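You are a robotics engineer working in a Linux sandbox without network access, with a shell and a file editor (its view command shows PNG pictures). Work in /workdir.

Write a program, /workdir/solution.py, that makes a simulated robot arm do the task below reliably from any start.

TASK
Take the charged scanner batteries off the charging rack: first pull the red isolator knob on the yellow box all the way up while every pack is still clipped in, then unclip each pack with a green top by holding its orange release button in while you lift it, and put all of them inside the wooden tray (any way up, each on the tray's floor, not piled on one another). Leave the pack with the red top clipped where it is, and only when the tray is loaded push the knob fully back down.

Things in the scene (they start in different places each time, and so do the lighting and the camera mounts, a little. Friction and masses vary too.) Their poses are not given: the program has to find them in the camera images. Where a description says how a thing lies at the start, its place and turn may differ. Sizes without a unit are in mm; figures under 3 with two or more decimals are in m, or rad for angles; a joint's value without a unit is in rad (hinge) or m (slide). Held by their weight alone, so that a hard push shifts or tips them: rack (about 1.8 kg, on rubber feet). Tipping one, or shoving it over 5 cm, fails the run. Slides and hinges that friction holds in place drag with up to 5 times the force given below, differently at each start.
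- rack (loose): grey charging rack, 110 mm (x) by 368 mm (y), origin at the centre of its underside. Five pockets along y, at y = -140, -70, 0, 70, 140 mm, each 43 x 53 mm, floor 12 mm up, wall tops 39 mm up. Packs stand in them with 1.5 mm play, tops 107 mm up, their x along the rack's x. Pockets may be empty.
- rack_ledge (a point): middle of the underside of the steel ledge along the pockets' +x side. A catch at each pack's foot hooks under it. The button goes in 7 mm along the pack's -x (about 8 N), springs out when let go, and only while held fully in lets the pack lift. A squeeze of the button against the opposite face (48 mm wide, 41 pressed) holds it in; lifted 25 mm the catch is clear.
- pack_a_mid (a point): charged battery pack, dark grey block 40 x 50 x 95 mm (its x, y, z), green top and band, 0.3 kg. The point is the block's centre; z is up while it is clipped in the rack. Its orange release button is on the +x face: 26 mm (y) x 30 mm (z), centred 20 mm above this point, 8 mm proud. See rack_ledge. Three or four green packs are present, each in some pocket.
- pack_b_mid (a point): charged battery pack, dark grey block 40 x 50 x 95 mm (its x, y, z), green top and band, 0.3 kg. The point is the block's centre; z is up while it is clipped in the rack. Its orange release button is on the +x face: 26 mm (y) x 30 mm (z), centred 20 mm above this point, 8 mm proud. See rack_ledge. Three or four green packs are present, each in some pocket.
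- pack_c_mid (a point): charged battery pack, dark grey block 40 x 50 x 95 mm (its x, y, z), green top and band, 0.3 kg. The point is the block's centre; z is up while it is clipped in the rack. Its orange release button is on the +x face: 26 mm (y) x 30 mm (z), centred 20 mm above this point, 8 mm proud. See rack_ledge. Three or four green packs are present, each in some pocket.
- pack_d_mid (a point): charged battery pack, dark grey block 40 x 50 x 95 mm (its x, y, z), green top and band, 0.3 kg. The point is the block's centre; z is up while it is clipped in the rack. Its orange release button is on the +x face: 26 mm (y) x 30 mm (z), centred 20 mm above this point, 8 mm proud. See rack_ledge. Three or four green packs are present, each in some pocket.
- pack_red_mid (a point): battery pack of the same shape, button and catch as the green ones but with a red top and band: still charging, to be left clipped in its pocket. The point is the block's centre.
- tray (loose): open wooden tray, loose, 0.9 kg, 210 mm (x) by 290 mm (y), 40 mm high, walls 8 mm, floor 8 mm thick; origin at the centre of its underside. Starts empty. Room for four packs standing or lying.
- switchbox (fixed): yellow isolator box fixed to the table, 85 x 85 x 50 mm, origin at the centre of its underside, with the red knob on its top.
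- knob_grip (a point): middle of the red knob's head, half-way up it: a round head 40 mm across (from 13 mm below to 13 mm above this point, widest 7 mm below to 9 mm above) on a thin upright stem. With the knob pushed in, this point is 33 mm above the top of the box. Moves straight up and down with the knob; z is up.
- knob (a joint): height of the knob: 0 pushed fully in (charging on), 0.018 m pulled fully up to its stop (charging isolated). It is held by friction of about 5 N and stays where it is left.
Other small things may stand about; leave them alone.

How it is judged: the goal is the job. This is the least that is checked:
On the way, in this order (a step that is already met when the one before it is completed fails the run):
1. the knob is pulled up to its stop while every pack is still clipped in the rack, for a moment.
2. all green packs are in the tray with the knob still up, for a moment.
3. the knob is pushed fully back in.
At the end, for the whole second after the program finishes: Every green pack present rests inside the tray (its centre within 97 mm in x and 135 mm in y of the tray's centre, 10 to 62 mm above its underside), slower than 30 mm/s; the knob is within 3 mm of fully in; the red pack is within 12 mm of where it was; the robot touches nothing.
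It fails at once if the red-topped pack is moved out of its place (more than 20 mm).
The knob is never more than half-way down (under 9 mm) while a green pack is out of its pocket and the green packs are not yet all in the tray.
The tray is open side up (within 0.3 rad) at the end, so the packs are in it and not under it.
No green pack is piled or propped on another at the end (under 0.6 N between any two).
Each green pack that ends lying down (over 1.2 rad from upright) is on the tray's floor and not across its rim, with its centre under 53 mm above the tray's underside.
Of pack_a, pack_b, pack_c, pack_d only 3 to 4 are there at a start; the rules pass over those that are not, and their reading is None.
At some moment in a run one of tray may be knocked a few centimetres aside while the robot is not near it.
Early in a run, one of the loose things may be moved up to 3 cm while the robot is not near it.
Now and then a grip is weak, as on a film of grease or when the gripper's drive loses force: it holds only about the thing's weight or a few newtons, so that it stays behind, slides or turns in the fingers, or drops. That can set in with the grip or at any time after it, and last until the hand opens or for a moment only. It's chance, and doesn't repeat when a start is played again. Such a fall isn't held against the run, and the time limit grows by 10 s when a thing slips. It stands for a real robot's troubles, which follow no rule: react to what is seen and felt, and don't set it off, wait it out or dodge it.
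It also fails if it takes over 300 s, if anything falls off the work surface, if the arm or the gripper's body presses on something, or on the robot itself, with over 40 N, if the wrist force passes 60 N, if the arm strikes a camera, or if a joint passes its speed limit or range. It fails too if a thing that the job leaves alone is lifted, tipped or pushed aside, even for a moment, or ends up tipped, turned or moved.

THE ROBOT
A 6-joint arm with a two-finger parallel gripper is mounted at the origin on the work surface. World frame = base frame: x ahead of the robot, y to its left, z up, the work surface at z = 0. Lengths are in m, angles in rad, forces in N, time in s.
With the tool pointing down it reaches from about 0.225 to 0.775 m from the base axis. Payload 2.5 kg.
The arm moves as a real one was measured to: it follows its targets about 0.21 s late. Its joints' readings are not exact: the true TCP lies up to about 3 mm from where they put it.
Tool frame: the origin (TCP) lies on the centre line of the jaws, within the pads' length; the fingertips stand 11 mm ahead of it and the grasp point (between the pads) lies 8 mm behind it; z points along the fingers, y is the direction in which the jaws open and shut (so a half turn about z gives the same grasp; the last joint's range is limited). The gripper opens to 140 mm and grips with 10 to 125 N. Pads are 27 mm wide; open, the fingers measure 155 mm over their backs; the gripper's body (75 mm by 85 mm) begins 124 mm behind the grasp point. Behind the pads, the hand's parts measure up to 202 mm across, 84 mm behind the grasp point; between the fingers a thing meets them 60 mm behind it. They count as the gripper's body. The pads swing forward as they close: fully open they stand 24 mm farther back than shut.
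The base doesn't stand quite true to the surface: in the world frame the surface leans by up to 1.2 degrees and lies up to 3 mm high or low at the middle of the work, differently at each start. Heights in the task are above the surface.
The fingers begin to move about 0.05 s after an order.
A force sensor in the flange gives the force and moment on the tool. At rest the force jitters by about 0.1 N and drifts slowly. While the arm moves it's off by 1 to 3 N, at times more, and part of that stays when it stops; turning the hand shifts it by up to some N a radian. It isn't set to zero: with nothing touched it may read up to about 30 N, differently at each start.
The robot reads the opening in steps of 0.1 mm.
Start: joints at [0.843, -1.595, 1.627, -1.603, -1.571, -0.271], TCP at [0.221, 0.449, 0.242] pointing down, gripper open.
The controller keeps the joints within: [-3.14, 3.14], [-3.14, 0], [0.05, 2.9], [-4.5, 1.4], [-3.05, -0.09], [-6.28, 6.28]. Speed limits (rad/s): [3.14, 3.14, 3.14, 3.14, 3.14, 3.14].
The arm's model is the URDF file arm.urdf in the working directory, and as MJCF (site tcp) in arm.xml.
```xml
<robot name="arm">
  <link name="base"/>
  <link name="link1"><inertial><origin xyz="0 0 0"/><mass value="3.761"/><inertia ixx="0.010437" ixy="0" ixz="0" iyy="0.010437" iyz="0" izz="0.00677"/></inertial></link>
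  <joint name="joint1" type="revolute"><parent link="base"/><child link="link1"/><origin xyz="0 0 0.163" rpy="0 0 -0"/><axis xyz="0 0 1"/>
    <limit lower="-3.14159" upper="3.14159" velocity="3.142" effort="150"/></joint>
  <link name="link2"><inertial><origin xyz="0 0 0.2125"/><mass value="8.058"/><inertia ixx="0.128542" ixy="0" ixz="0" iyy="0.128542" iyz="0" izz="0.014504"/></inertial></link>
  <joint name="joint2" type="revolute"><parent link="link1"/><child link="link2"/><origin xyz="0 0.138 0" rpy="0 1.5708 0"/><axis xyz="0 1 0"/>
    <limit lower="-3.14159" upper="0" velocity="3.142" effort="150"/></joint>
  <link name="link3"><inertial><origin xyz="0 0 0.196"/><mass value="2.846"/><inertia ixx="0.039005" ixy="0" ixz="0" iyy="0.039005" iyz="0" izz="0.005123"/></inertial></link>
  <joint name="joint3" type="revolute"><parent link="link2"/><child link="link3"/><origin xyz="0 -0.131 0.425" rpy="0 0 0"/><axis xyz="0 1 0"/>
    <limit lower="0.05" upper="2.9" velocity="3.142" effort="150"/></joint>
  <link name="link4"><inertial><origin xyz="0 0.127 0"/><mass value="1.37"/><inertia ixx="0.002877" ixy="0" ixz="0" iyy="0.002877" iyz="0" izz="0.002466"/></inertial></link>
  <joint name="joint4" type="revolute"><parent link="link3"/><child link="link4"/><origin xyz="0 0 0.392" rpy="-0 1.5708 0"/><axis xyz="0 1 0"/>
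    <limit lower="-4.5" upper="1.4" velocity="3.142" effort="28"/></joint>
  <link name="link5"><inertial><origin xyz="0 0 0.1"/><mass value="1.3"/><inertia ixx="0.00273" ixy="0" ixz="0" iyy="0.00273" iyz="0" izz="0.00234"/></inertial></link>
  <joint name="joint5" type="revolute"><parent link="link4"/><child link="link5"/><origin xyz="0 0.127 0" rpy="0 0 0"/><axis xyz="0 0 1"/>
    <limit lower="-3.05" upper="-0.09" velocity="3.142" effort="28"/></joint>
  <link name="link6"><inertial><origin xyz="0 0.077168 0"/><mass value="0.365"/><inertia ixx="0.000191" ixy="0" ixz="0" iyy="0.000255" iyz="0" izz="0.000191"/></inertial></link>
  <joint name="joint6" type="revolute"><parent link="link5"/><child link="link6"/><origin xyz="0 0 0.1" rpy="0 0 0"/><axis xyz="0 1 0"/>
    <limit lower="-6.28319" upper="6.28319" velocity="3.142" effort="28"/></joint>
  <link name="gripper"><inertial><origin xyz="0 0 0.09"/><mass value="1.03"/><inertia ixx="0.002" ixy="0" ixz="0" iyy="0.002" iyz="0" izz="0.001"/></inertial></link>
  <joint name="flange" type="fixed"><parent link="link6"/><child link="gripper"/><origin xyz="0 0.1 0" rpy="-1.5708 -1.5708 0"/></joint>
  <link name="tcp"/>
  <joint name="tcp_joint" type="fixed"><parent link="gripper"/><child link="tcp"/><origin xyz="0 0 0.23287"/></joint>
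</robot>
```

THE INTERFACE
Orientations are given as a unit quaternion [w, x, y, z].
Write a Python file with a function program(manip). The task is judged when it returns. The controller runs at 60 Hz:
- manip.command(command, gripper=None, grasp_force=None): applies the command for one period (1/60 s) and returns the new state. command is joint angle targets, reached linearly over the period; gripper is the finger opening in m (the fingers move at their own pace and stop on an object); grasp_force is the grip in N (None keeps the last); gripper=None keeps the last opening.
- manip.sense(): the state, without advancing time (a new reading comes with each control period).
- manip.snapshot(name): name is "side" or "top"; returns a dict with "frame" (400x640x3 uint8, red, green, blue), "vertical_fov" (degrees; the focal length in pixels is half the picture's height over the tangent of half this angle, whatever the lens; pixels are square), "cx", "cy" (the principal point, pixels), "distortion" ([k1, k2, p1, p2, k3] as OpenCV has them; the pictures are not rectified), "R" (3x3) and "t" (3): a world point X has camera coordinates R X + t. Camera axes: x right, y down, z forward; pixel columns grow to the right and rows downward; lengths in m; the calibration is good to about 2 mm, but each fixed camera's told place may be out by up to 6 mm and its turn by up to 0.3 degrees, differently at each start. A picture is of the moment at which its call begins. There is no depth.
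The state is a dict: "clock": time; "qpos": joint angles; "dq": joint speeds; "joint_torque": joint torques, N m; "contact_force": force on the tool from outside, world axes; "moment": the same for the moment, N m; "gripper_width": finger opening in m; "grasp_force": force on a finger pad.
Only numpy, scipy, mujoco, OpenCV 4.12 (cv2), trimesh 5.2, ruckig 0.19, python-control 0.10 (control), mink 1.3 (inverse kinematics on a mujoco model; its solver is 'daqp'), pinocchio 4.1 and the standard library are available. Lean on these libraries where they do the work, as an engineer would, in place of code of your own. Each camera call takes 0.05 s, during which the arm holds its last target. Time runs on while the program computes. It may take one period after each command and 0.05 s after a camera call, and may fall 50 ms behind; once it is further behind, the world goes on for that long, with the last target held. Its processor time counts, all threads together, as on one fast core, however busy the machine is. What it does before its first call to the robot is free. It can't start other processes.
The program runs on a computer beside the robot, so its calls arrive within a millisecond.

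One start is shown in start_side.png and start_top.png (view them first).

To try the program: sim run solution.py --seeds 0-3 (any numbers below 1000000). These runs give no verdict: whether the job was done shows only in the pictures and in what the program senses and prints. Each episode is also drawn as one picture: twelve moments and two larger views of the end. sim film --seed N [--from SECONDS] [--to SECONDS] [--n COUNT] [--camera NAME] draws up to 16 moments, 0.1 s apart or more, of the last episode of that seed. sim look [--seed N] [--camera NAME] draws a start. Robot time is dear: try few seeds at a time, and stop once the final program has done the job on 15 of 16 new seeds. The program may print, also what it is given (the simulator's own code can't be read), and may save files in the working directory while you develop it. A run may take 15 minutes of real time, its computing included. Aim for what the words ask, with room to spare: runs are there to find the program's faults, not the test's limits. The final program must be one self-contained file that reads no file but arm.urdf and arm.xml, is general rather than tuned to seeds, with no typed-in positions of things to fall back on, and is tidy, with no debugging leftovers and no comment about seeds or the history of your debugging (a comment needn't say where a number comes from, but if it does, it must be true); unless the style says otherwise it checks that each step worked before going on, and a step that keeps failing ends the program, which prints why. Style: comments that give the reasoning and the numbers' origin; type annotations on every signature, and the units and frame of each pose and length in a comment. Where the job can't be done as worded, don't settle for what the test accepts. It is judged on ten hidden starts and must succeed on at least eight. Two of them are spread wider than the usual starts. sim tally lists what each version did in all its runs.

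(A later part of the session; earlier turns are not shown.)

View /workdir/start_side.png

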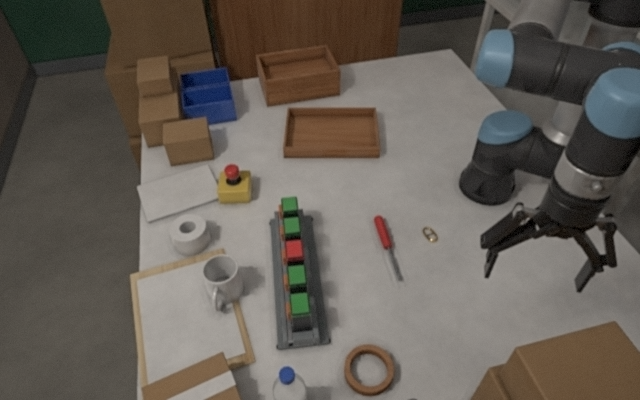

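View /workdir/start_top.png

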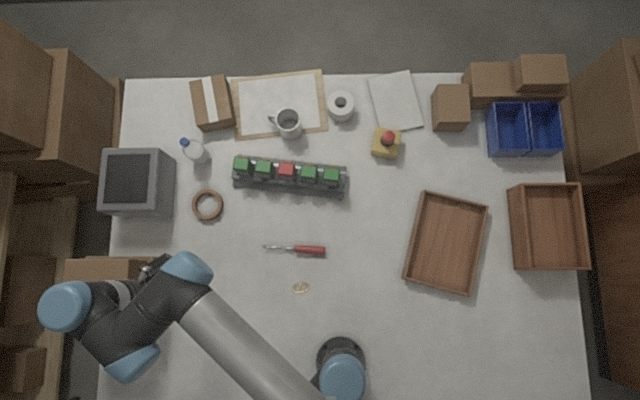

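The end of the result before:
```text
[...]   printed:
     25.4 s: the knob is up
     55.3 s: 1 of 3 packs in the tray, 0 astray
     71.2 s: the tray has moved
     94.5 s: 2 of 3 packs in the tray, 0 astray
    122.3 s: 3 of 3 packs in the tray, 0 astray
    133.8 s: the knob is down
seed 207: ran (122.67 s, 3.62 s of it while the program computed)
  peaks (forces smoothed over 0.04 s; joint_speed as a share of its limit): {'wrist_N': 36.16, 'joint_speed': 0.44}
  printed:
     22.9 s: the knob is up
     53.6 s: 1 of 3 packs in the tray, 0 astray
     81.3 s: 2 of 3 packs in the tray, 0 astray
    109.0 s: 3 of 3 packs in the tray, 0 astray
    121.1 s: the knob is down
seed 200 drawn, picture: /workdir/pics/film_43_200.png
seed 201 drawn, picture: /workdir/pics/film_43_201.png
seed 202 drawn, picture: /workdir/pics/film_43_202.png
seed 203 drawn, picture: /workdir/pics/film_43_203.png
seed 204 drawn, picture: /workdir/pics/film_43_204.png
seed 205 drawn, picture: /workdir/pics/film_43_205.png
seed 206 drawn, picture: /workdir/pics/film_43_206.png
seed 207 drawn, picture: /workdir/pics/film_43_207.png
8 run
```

```bash
cd /workdir; sim run solution.py --seeds 208-215 | grep -v drawn
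python3 -c "
import cv2,glob,numpy as np
for n,rg in(('z1',range(200,208)),('z2',range(208,216))):
  o=[]
  for s in rg:
    i=cv2.imread(glob.glob(f'pics/film_*_{s}.png')[-1]);a=np.hstack([cv2.resize(i[:225,40:260],(330,360)),i[740:1100,130:520],i[750:1110,690:1040]]);cv2.putText(a,str(s),(340,25),0,.8,(0,255,255),2);o.append(a)
  cv2.imwrite(n+'.png',np.vstack([np.hstack(o[k:k+2]) for k in range(0,8,2)]))
"
```

View /workdir/z1.png

View /workdir/z2.png

```text
seed 208: ran (122.88 s, 3.95 s of it while the program computed)
  peaks (forces smoothed over 0.04 s; joint_speed as a share of its limit): {'wrist_N': 35.99, 'joint_speed': 0.51}
  printed:
     23.9 s: the knob is up
     54.7 s: 1 of 3 packs in the tray, 0 astray
     81.8 s: 2 of 3 packs in the tray, 0 astray
    109.4 s: 3 of 3 packs in the tray, 0 astray
    121.3 s: the knob is down
seed 209: ran (150.77 s, 6.92 s of it while the program computed)
  peaks (forces smoothed over 0.04 s; joint_speed as a share of its limit): {'wrist_N': 36.1, 'joint_speed': 0.73}
  printed:
     23.7 s: the knob is up
     53.6 s: 1 of 4 packs in the tray, 0 astray
     80.4 s: 2 of 4 packs in the tray, 0 astray
    107.9 s: 3 of 4 packs in the tray, 0 astray
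    136.3 s: 4 of 4 packs in the tray, 0 astray
    149.2 s: the knob is down
seed 210: ran (133.4 s, 4.57 s of it while the program computed)
  peaks (forces smoothed over 0.04 s; joint_speed as a share of its limit): {'wrist_N': 35.66, 'joint_speed': 0.57}
  printed:
     22.8 s: the knob is up
     52.2 s: 1 of 3 packs in the tray, 0 astray
     64.5 s: the pack slipped out
     68.0 s: 1 of 3 packs in the tray, 0 astray
     93.9 s: 2 of 3 packs in the tray, 0 astray
    120.1 s: 3 of 3 packs in the tray, 0 astray
    131.8 s: the knob is down
seed 211: ran (145.62 s, 5.8 s of it while the program computed)
  peaks (forces smoothed over 0.04 s; joint_speed as a share of its limit): {'wrist_N': 36.29, 'joint_speed': 0.49}
  printed:
     23.3 s: the knob is up
     52.0 s: 1 of 4 packs in the tray, 0 astray
     77.9 s: 2 of 4 packs in the tray, 0 astray
    104.3 s: 3 of 4 packs in the tray, 0 astray
    131.7 s: 4 of 4 packs in the tray, 0 astray
    144.0 s: the knob is down
seed 212: ran (118.41 s, 4.03 s of it while the program computed)
  peaks (forces smoothed over 0.04 s; joint_speed as a share of its limit): {'wrist_N': 35.44, 'joint_speed': 0.49}
  printed:
     23.1 s: the knob is up
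     52.5 s: 1 of 3 packs in the tray, 0 astray
     78.3 s: 2 of 3 packs in the tray, 0 astray
    104.8 s: 3 of 3 packs in the tray, 0 astray
    116.8 s: the knob is down
seed 213: ran (150.48 s, 6.25 s of it while the program computed)
  peaks (forces smoothed over 0.04 s; joint_speed as a share of its limit): {'wrist_N': 35.61, 'joint_speed': 0.44}
  printed:
     24.7 s: the knob is up
     54.8 s: 1 of 4 packs in the tray, 0 astray
     81.9 s: 2 of 4 packs in the tray, 0 astray
    108.4 s: 3 of 4 packs in the tray, 0 astray
    136.2 s: 4 of 4 packs in the tray, 0 astray
    148.9 s: the knob is down
seed 214: ran (147.1 s, 6.55 s of it while the program computed)
  peaks (forces smoothed over 0.04 s; joint_speed as a share of its limit): {'wrist_N': 36.44, 'joint_speed': 0.53}
  printed:
     21.8 s: the knob is up
     51.6 s: 1 of 4 packs in the tray, 0 astray
     78.3 s: 2 of 4 packs in the tray, 0 astray
    105.4 s: 3 of 4 packs in the tray, 0 astray
    133.0 s: 4 of 4 packs in the tray, 0 astray
    145.5 s: the knob is down
seed 215: ran (119.82 s, 3.88 s of it while the program computed)
  peaks (forces smoothed over 0.04 s; joint_speed as a share of its limit): {'wrist_N': 36.52, 'joint_speed': 0.54}
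  printed:
     23.2 s: the knob is up
     53.2 s: 1 of 3 packs in the tray, 0 astray
     79.5 s: 2 of 3 packs in the tray, 0 astray
    106.4 s: 3 of 3 packs in the tray, 0 astray
    118.2 s: the knob is down
8 run
```

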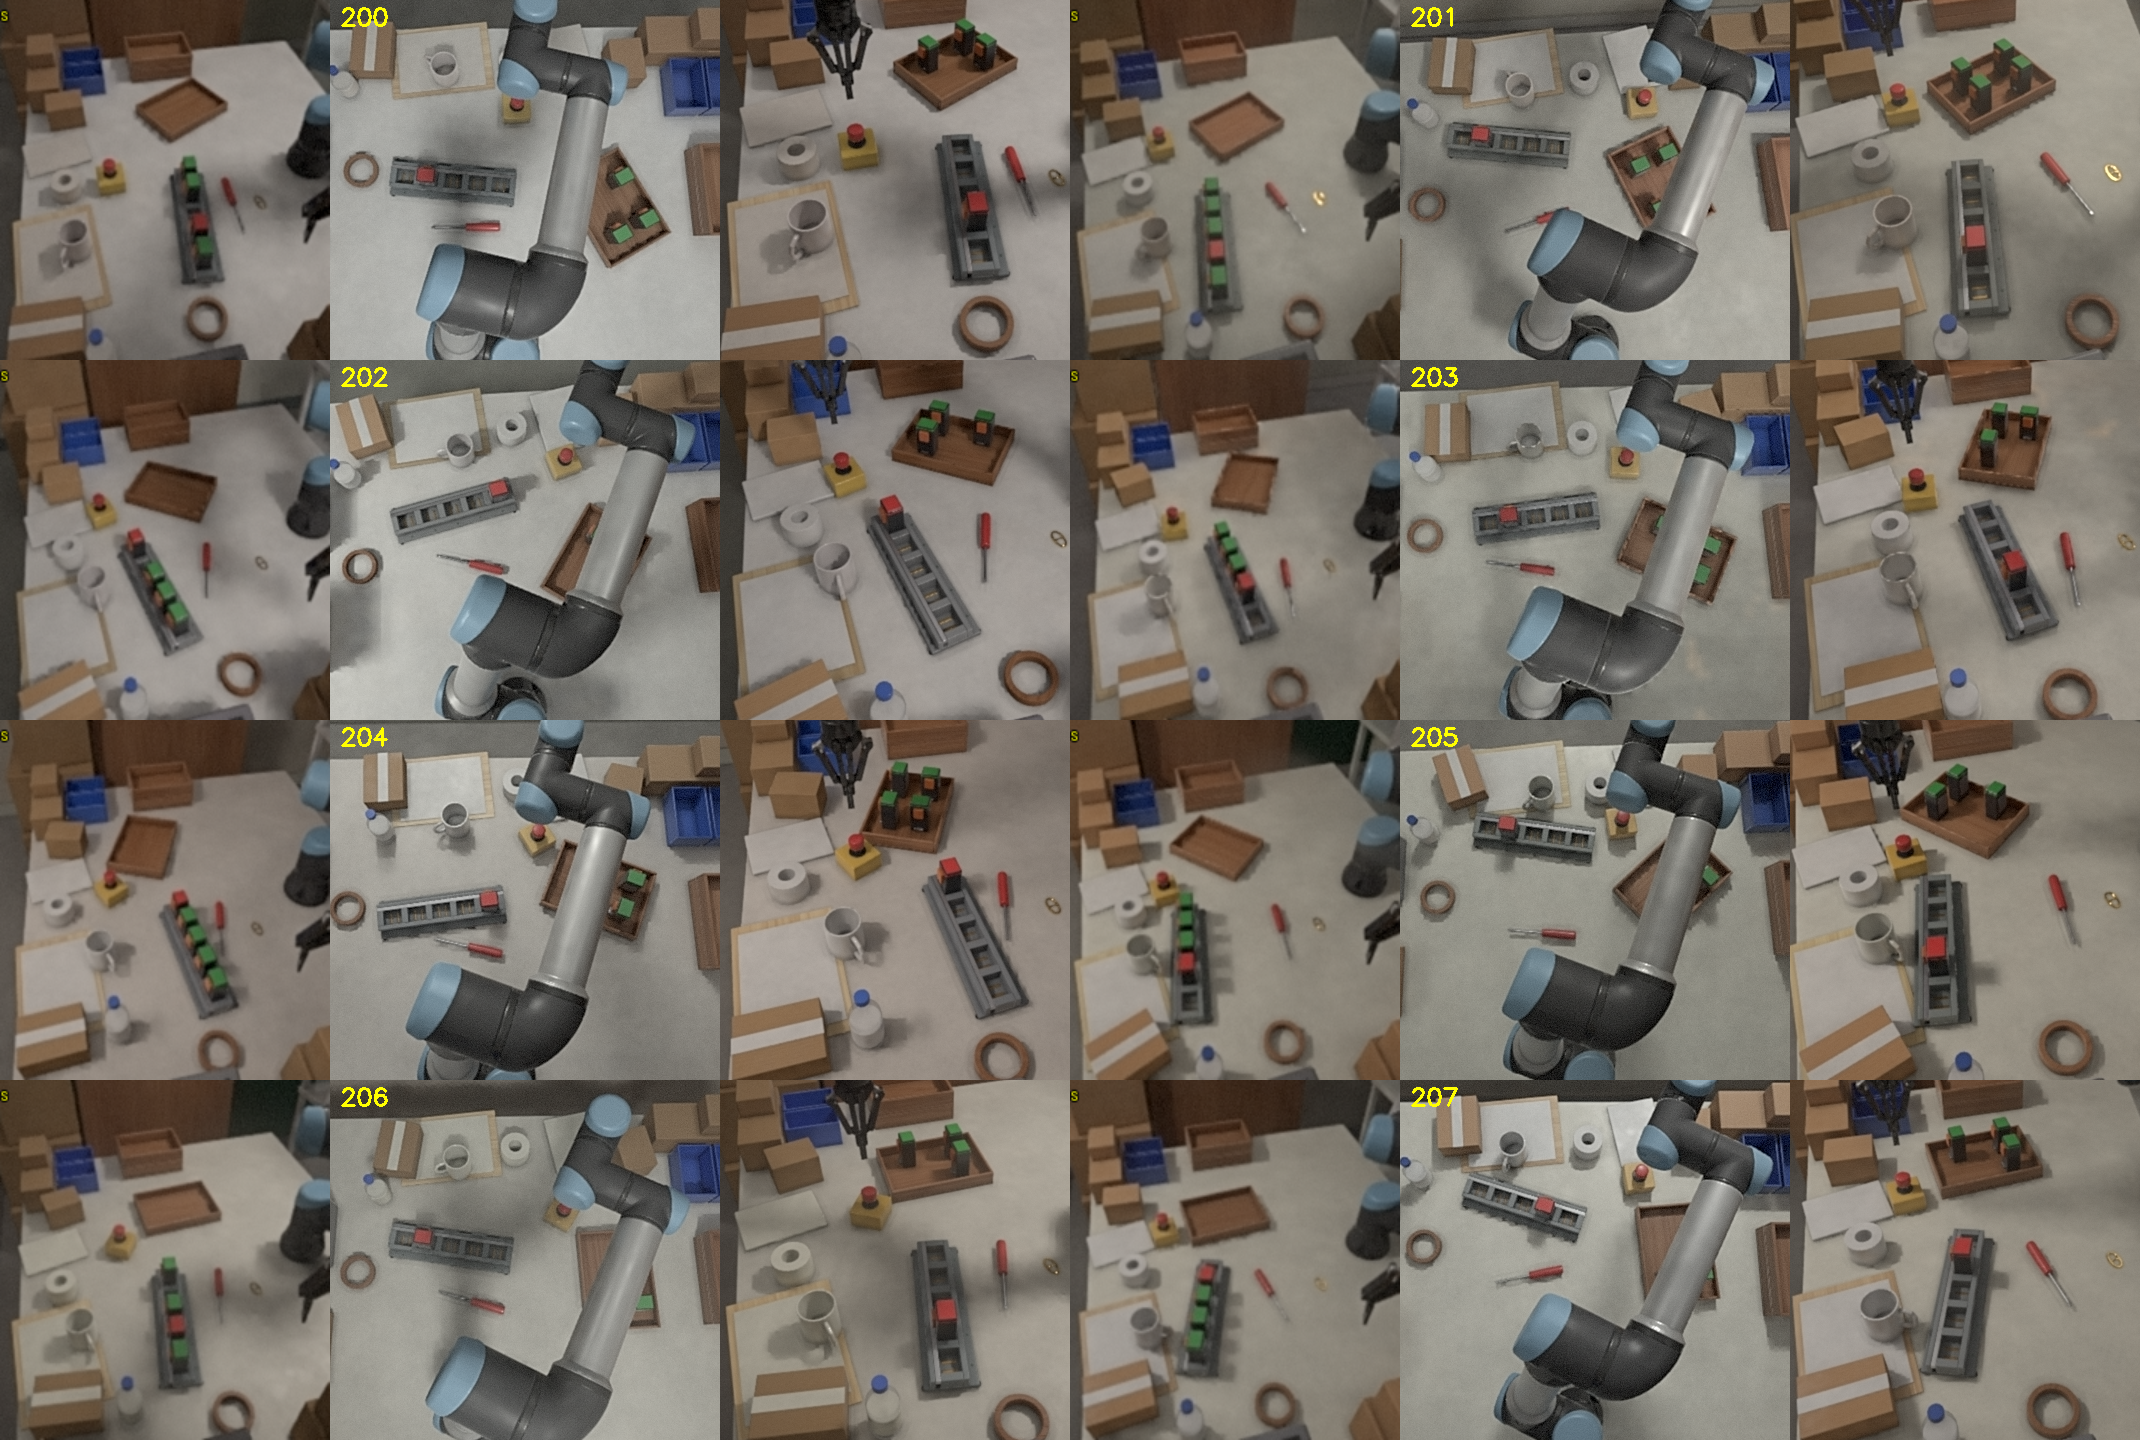

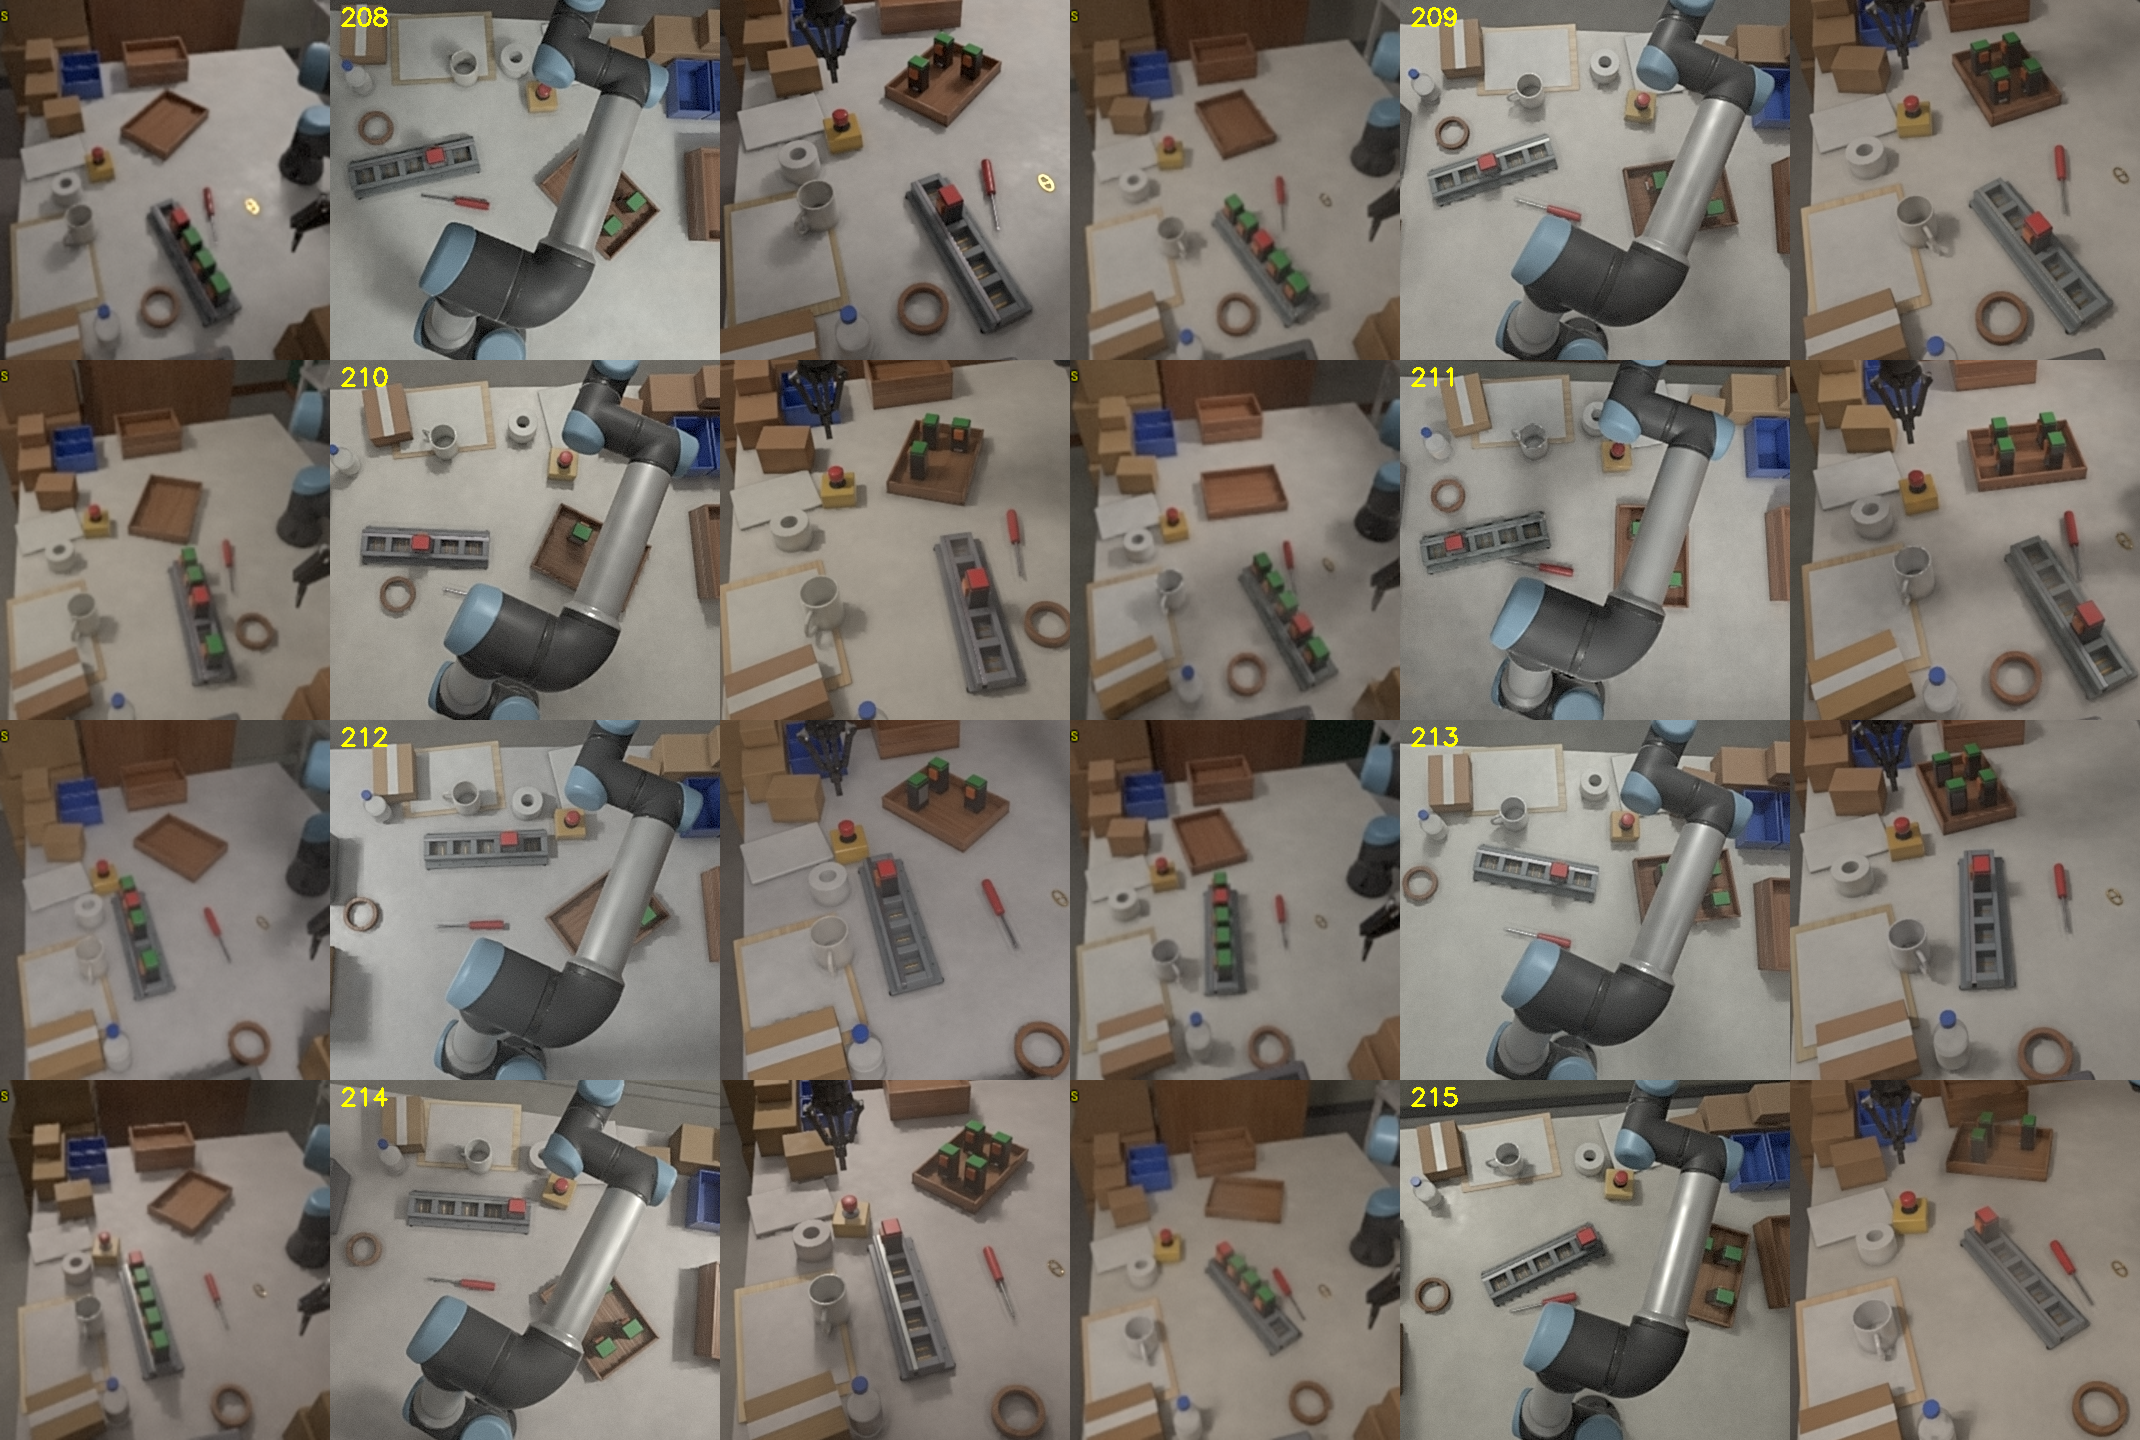

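```bash
cd /workdir; sim tally solution.py; grep -niE 'seed|pickle|debug|open\(|TODO' solution.py; wc -l solution.py; python3 -c "
import ast
t=ast.parse(open('solution.py').read())
print([f.name for f in ast.walk(t) if isinstance(f,ast.FunctionDef) and (f.returns is None or any(a.annotation is None and a.arg!='self' for a in f.args.args))])"; python3 -m pyflakes solution.py
```

```text
version 1, grab.py: 4 runs, on seeds 0-3; peak wrist force 0 N, highest fall 0 mm, largest shift of a thing to be left alone 0 mm
version 2, exp1.py: 1 runs, on seeds 1; peak wrist force 41 N, highest fall 0 mm, largest shift of a thing to be left alone 0 mm
version 3, dev.py: 4 runs, on seeds 0-3; peak wrist force 70 N, highest fall 0 mm, largest shift of a thing to be left alone 18 mm
version 4, devdrop.py: 4 runs, on seeds 4-7; peak wrist force 72 N, highest fall 144 mm, largest shift of a thing to be left alone 284 mm
version 5, devdrop.py: 4 runs, on seeds 8-11; peak wrist force 37 N, highest fall 114 mm, largest shift of a thing to be left alone 194 mm
version 6, devdrop.py: 4 runs, on seeds 12-15; peak wrist force 37 N, highest fall 94 mm, largest shift of a thing to be left alone 158 mm
version 7, devx.py: 2 runs, on seeds 16-17; peak wrist force 36 N, highest fall 0 mm, largest shift of a thing to be left alone 0 mm
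version 8, solution.py: 8 runs, on seeds 100-107; peak wrist force 37 N, highest fall 0 mm, largest shift of a thing to be left alone 0 mm
version 9, devx.py: 2 runs, on seeds 101-102; peak wrist force 34 N, highest fall 0 mm, largest shift of a thing to be left alone 0 mm
version 10, devx.py: 1 runs, on seeds 101; peak wrist force 34 N, highest fall 0 mm, largest shift of a thing to be left alone 0 mm
version 11, solution.py as it stands: 17 runs, on seeds 101,200-215; peak wrist force 36 N, highest fall 0 mm, largest shift of a thing to be left alone 0 mm
1218 solution.py
[]
```

```bash
cd /workdir; wc -l src/*; cat > t7.py <<'E'
import pickle,glob,cv2,numpy as np
o=[]
for f in sorted(glob.glob('old/r1_*'))+sorted(glob.glob('data/r1_*')):
    R=pickle.load(open(f,'rb'))[1]
    a=np.hstack([R[0]['b']['top'][0]['frame'][60:380,140:450],R[-1]['v']['top'][0]['frame'][60:380,140:450]])[...,::-1].copy();cv2.putText(a,f,(5,15),0,.5,(0,255,255),1);o.append(a)
cv2.imwrite('z1.png',np.vstack([np.hstack(o[k:k+3]) for k in range(0,12,3)]))
E
python3 t7.py
```

View /workdir/z1.png

```text
  591 src/a_vision.py
  156 src/b_arm.py
  471 src/c_task.py
   44 src/hook.py
 1262 total
```

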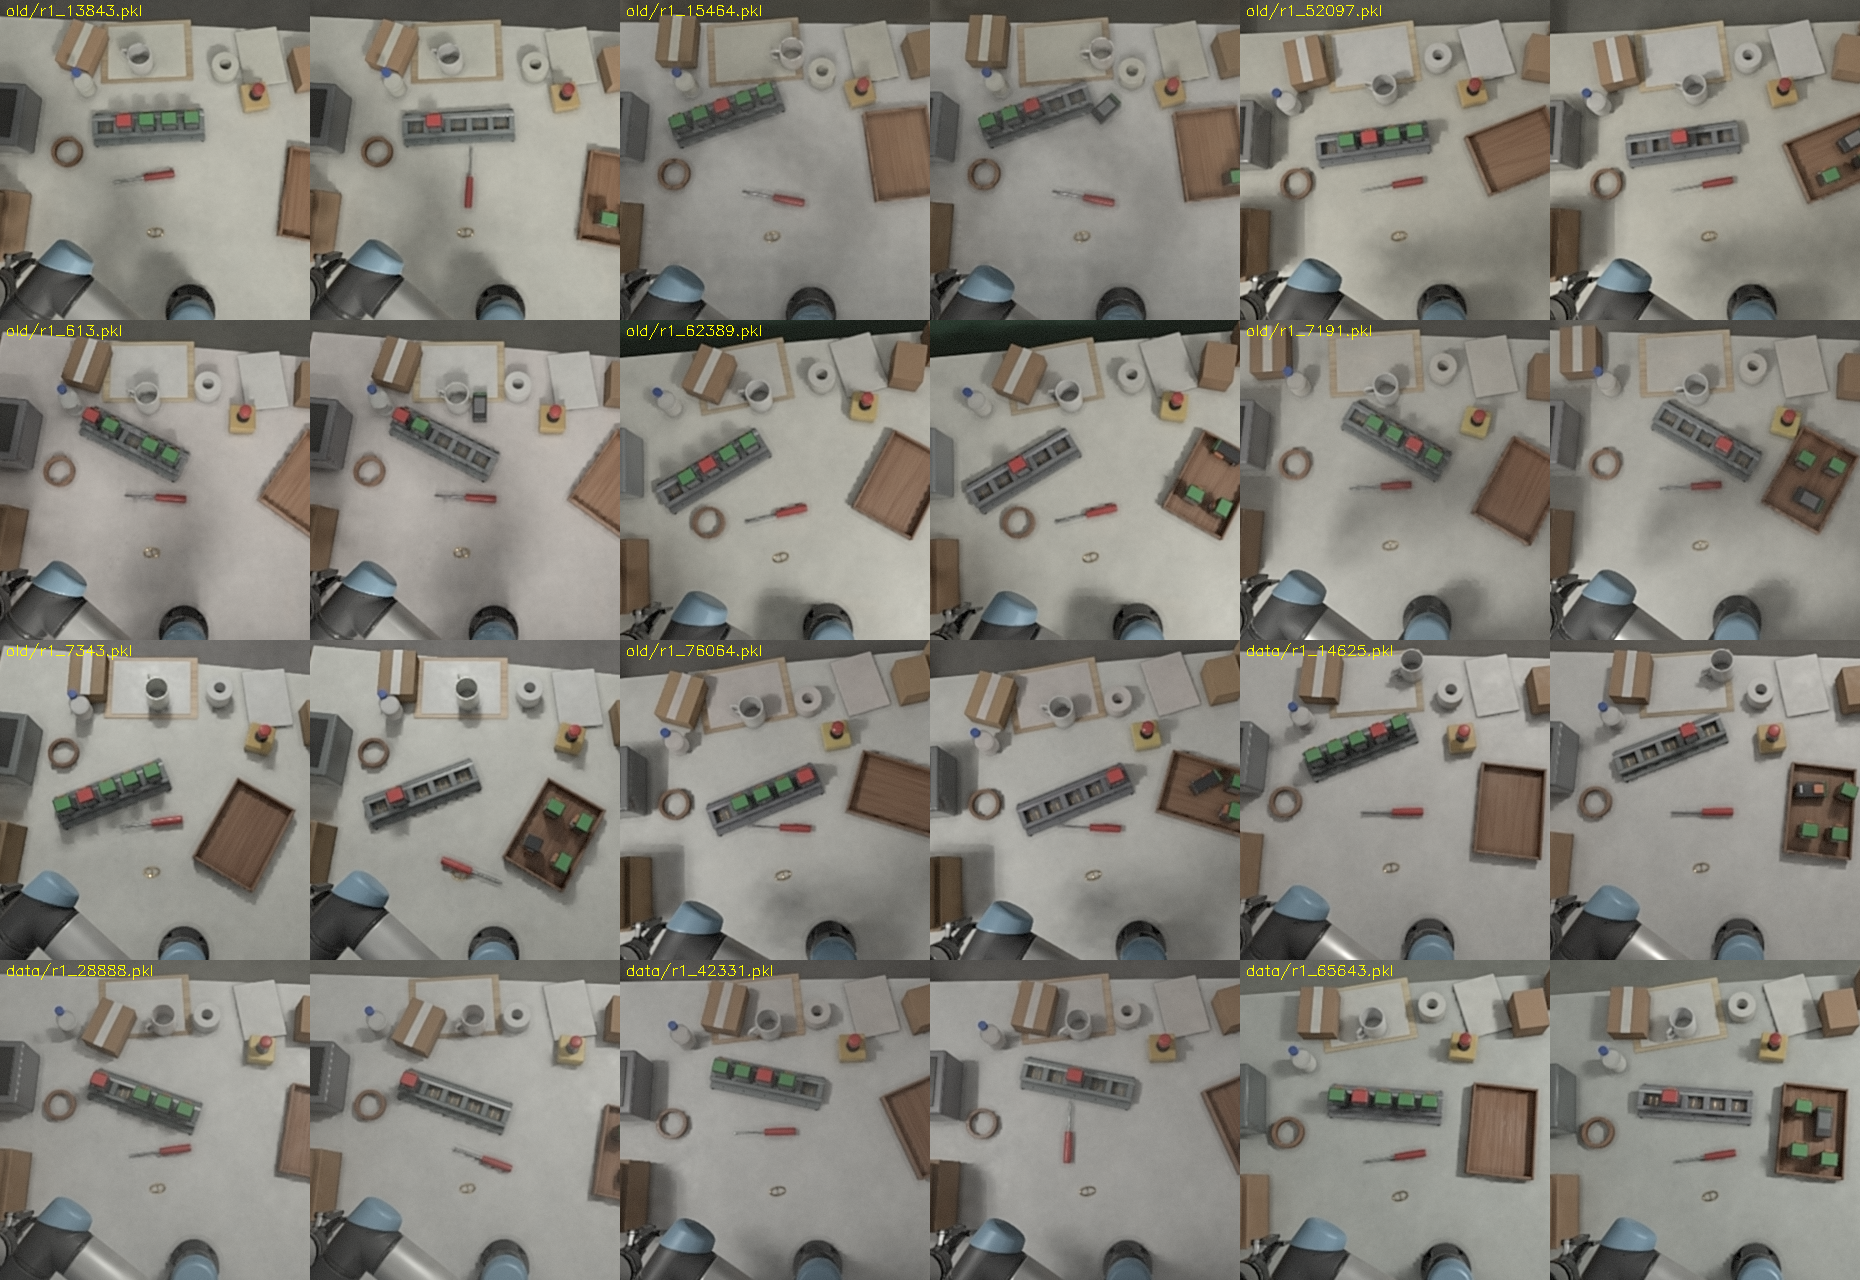

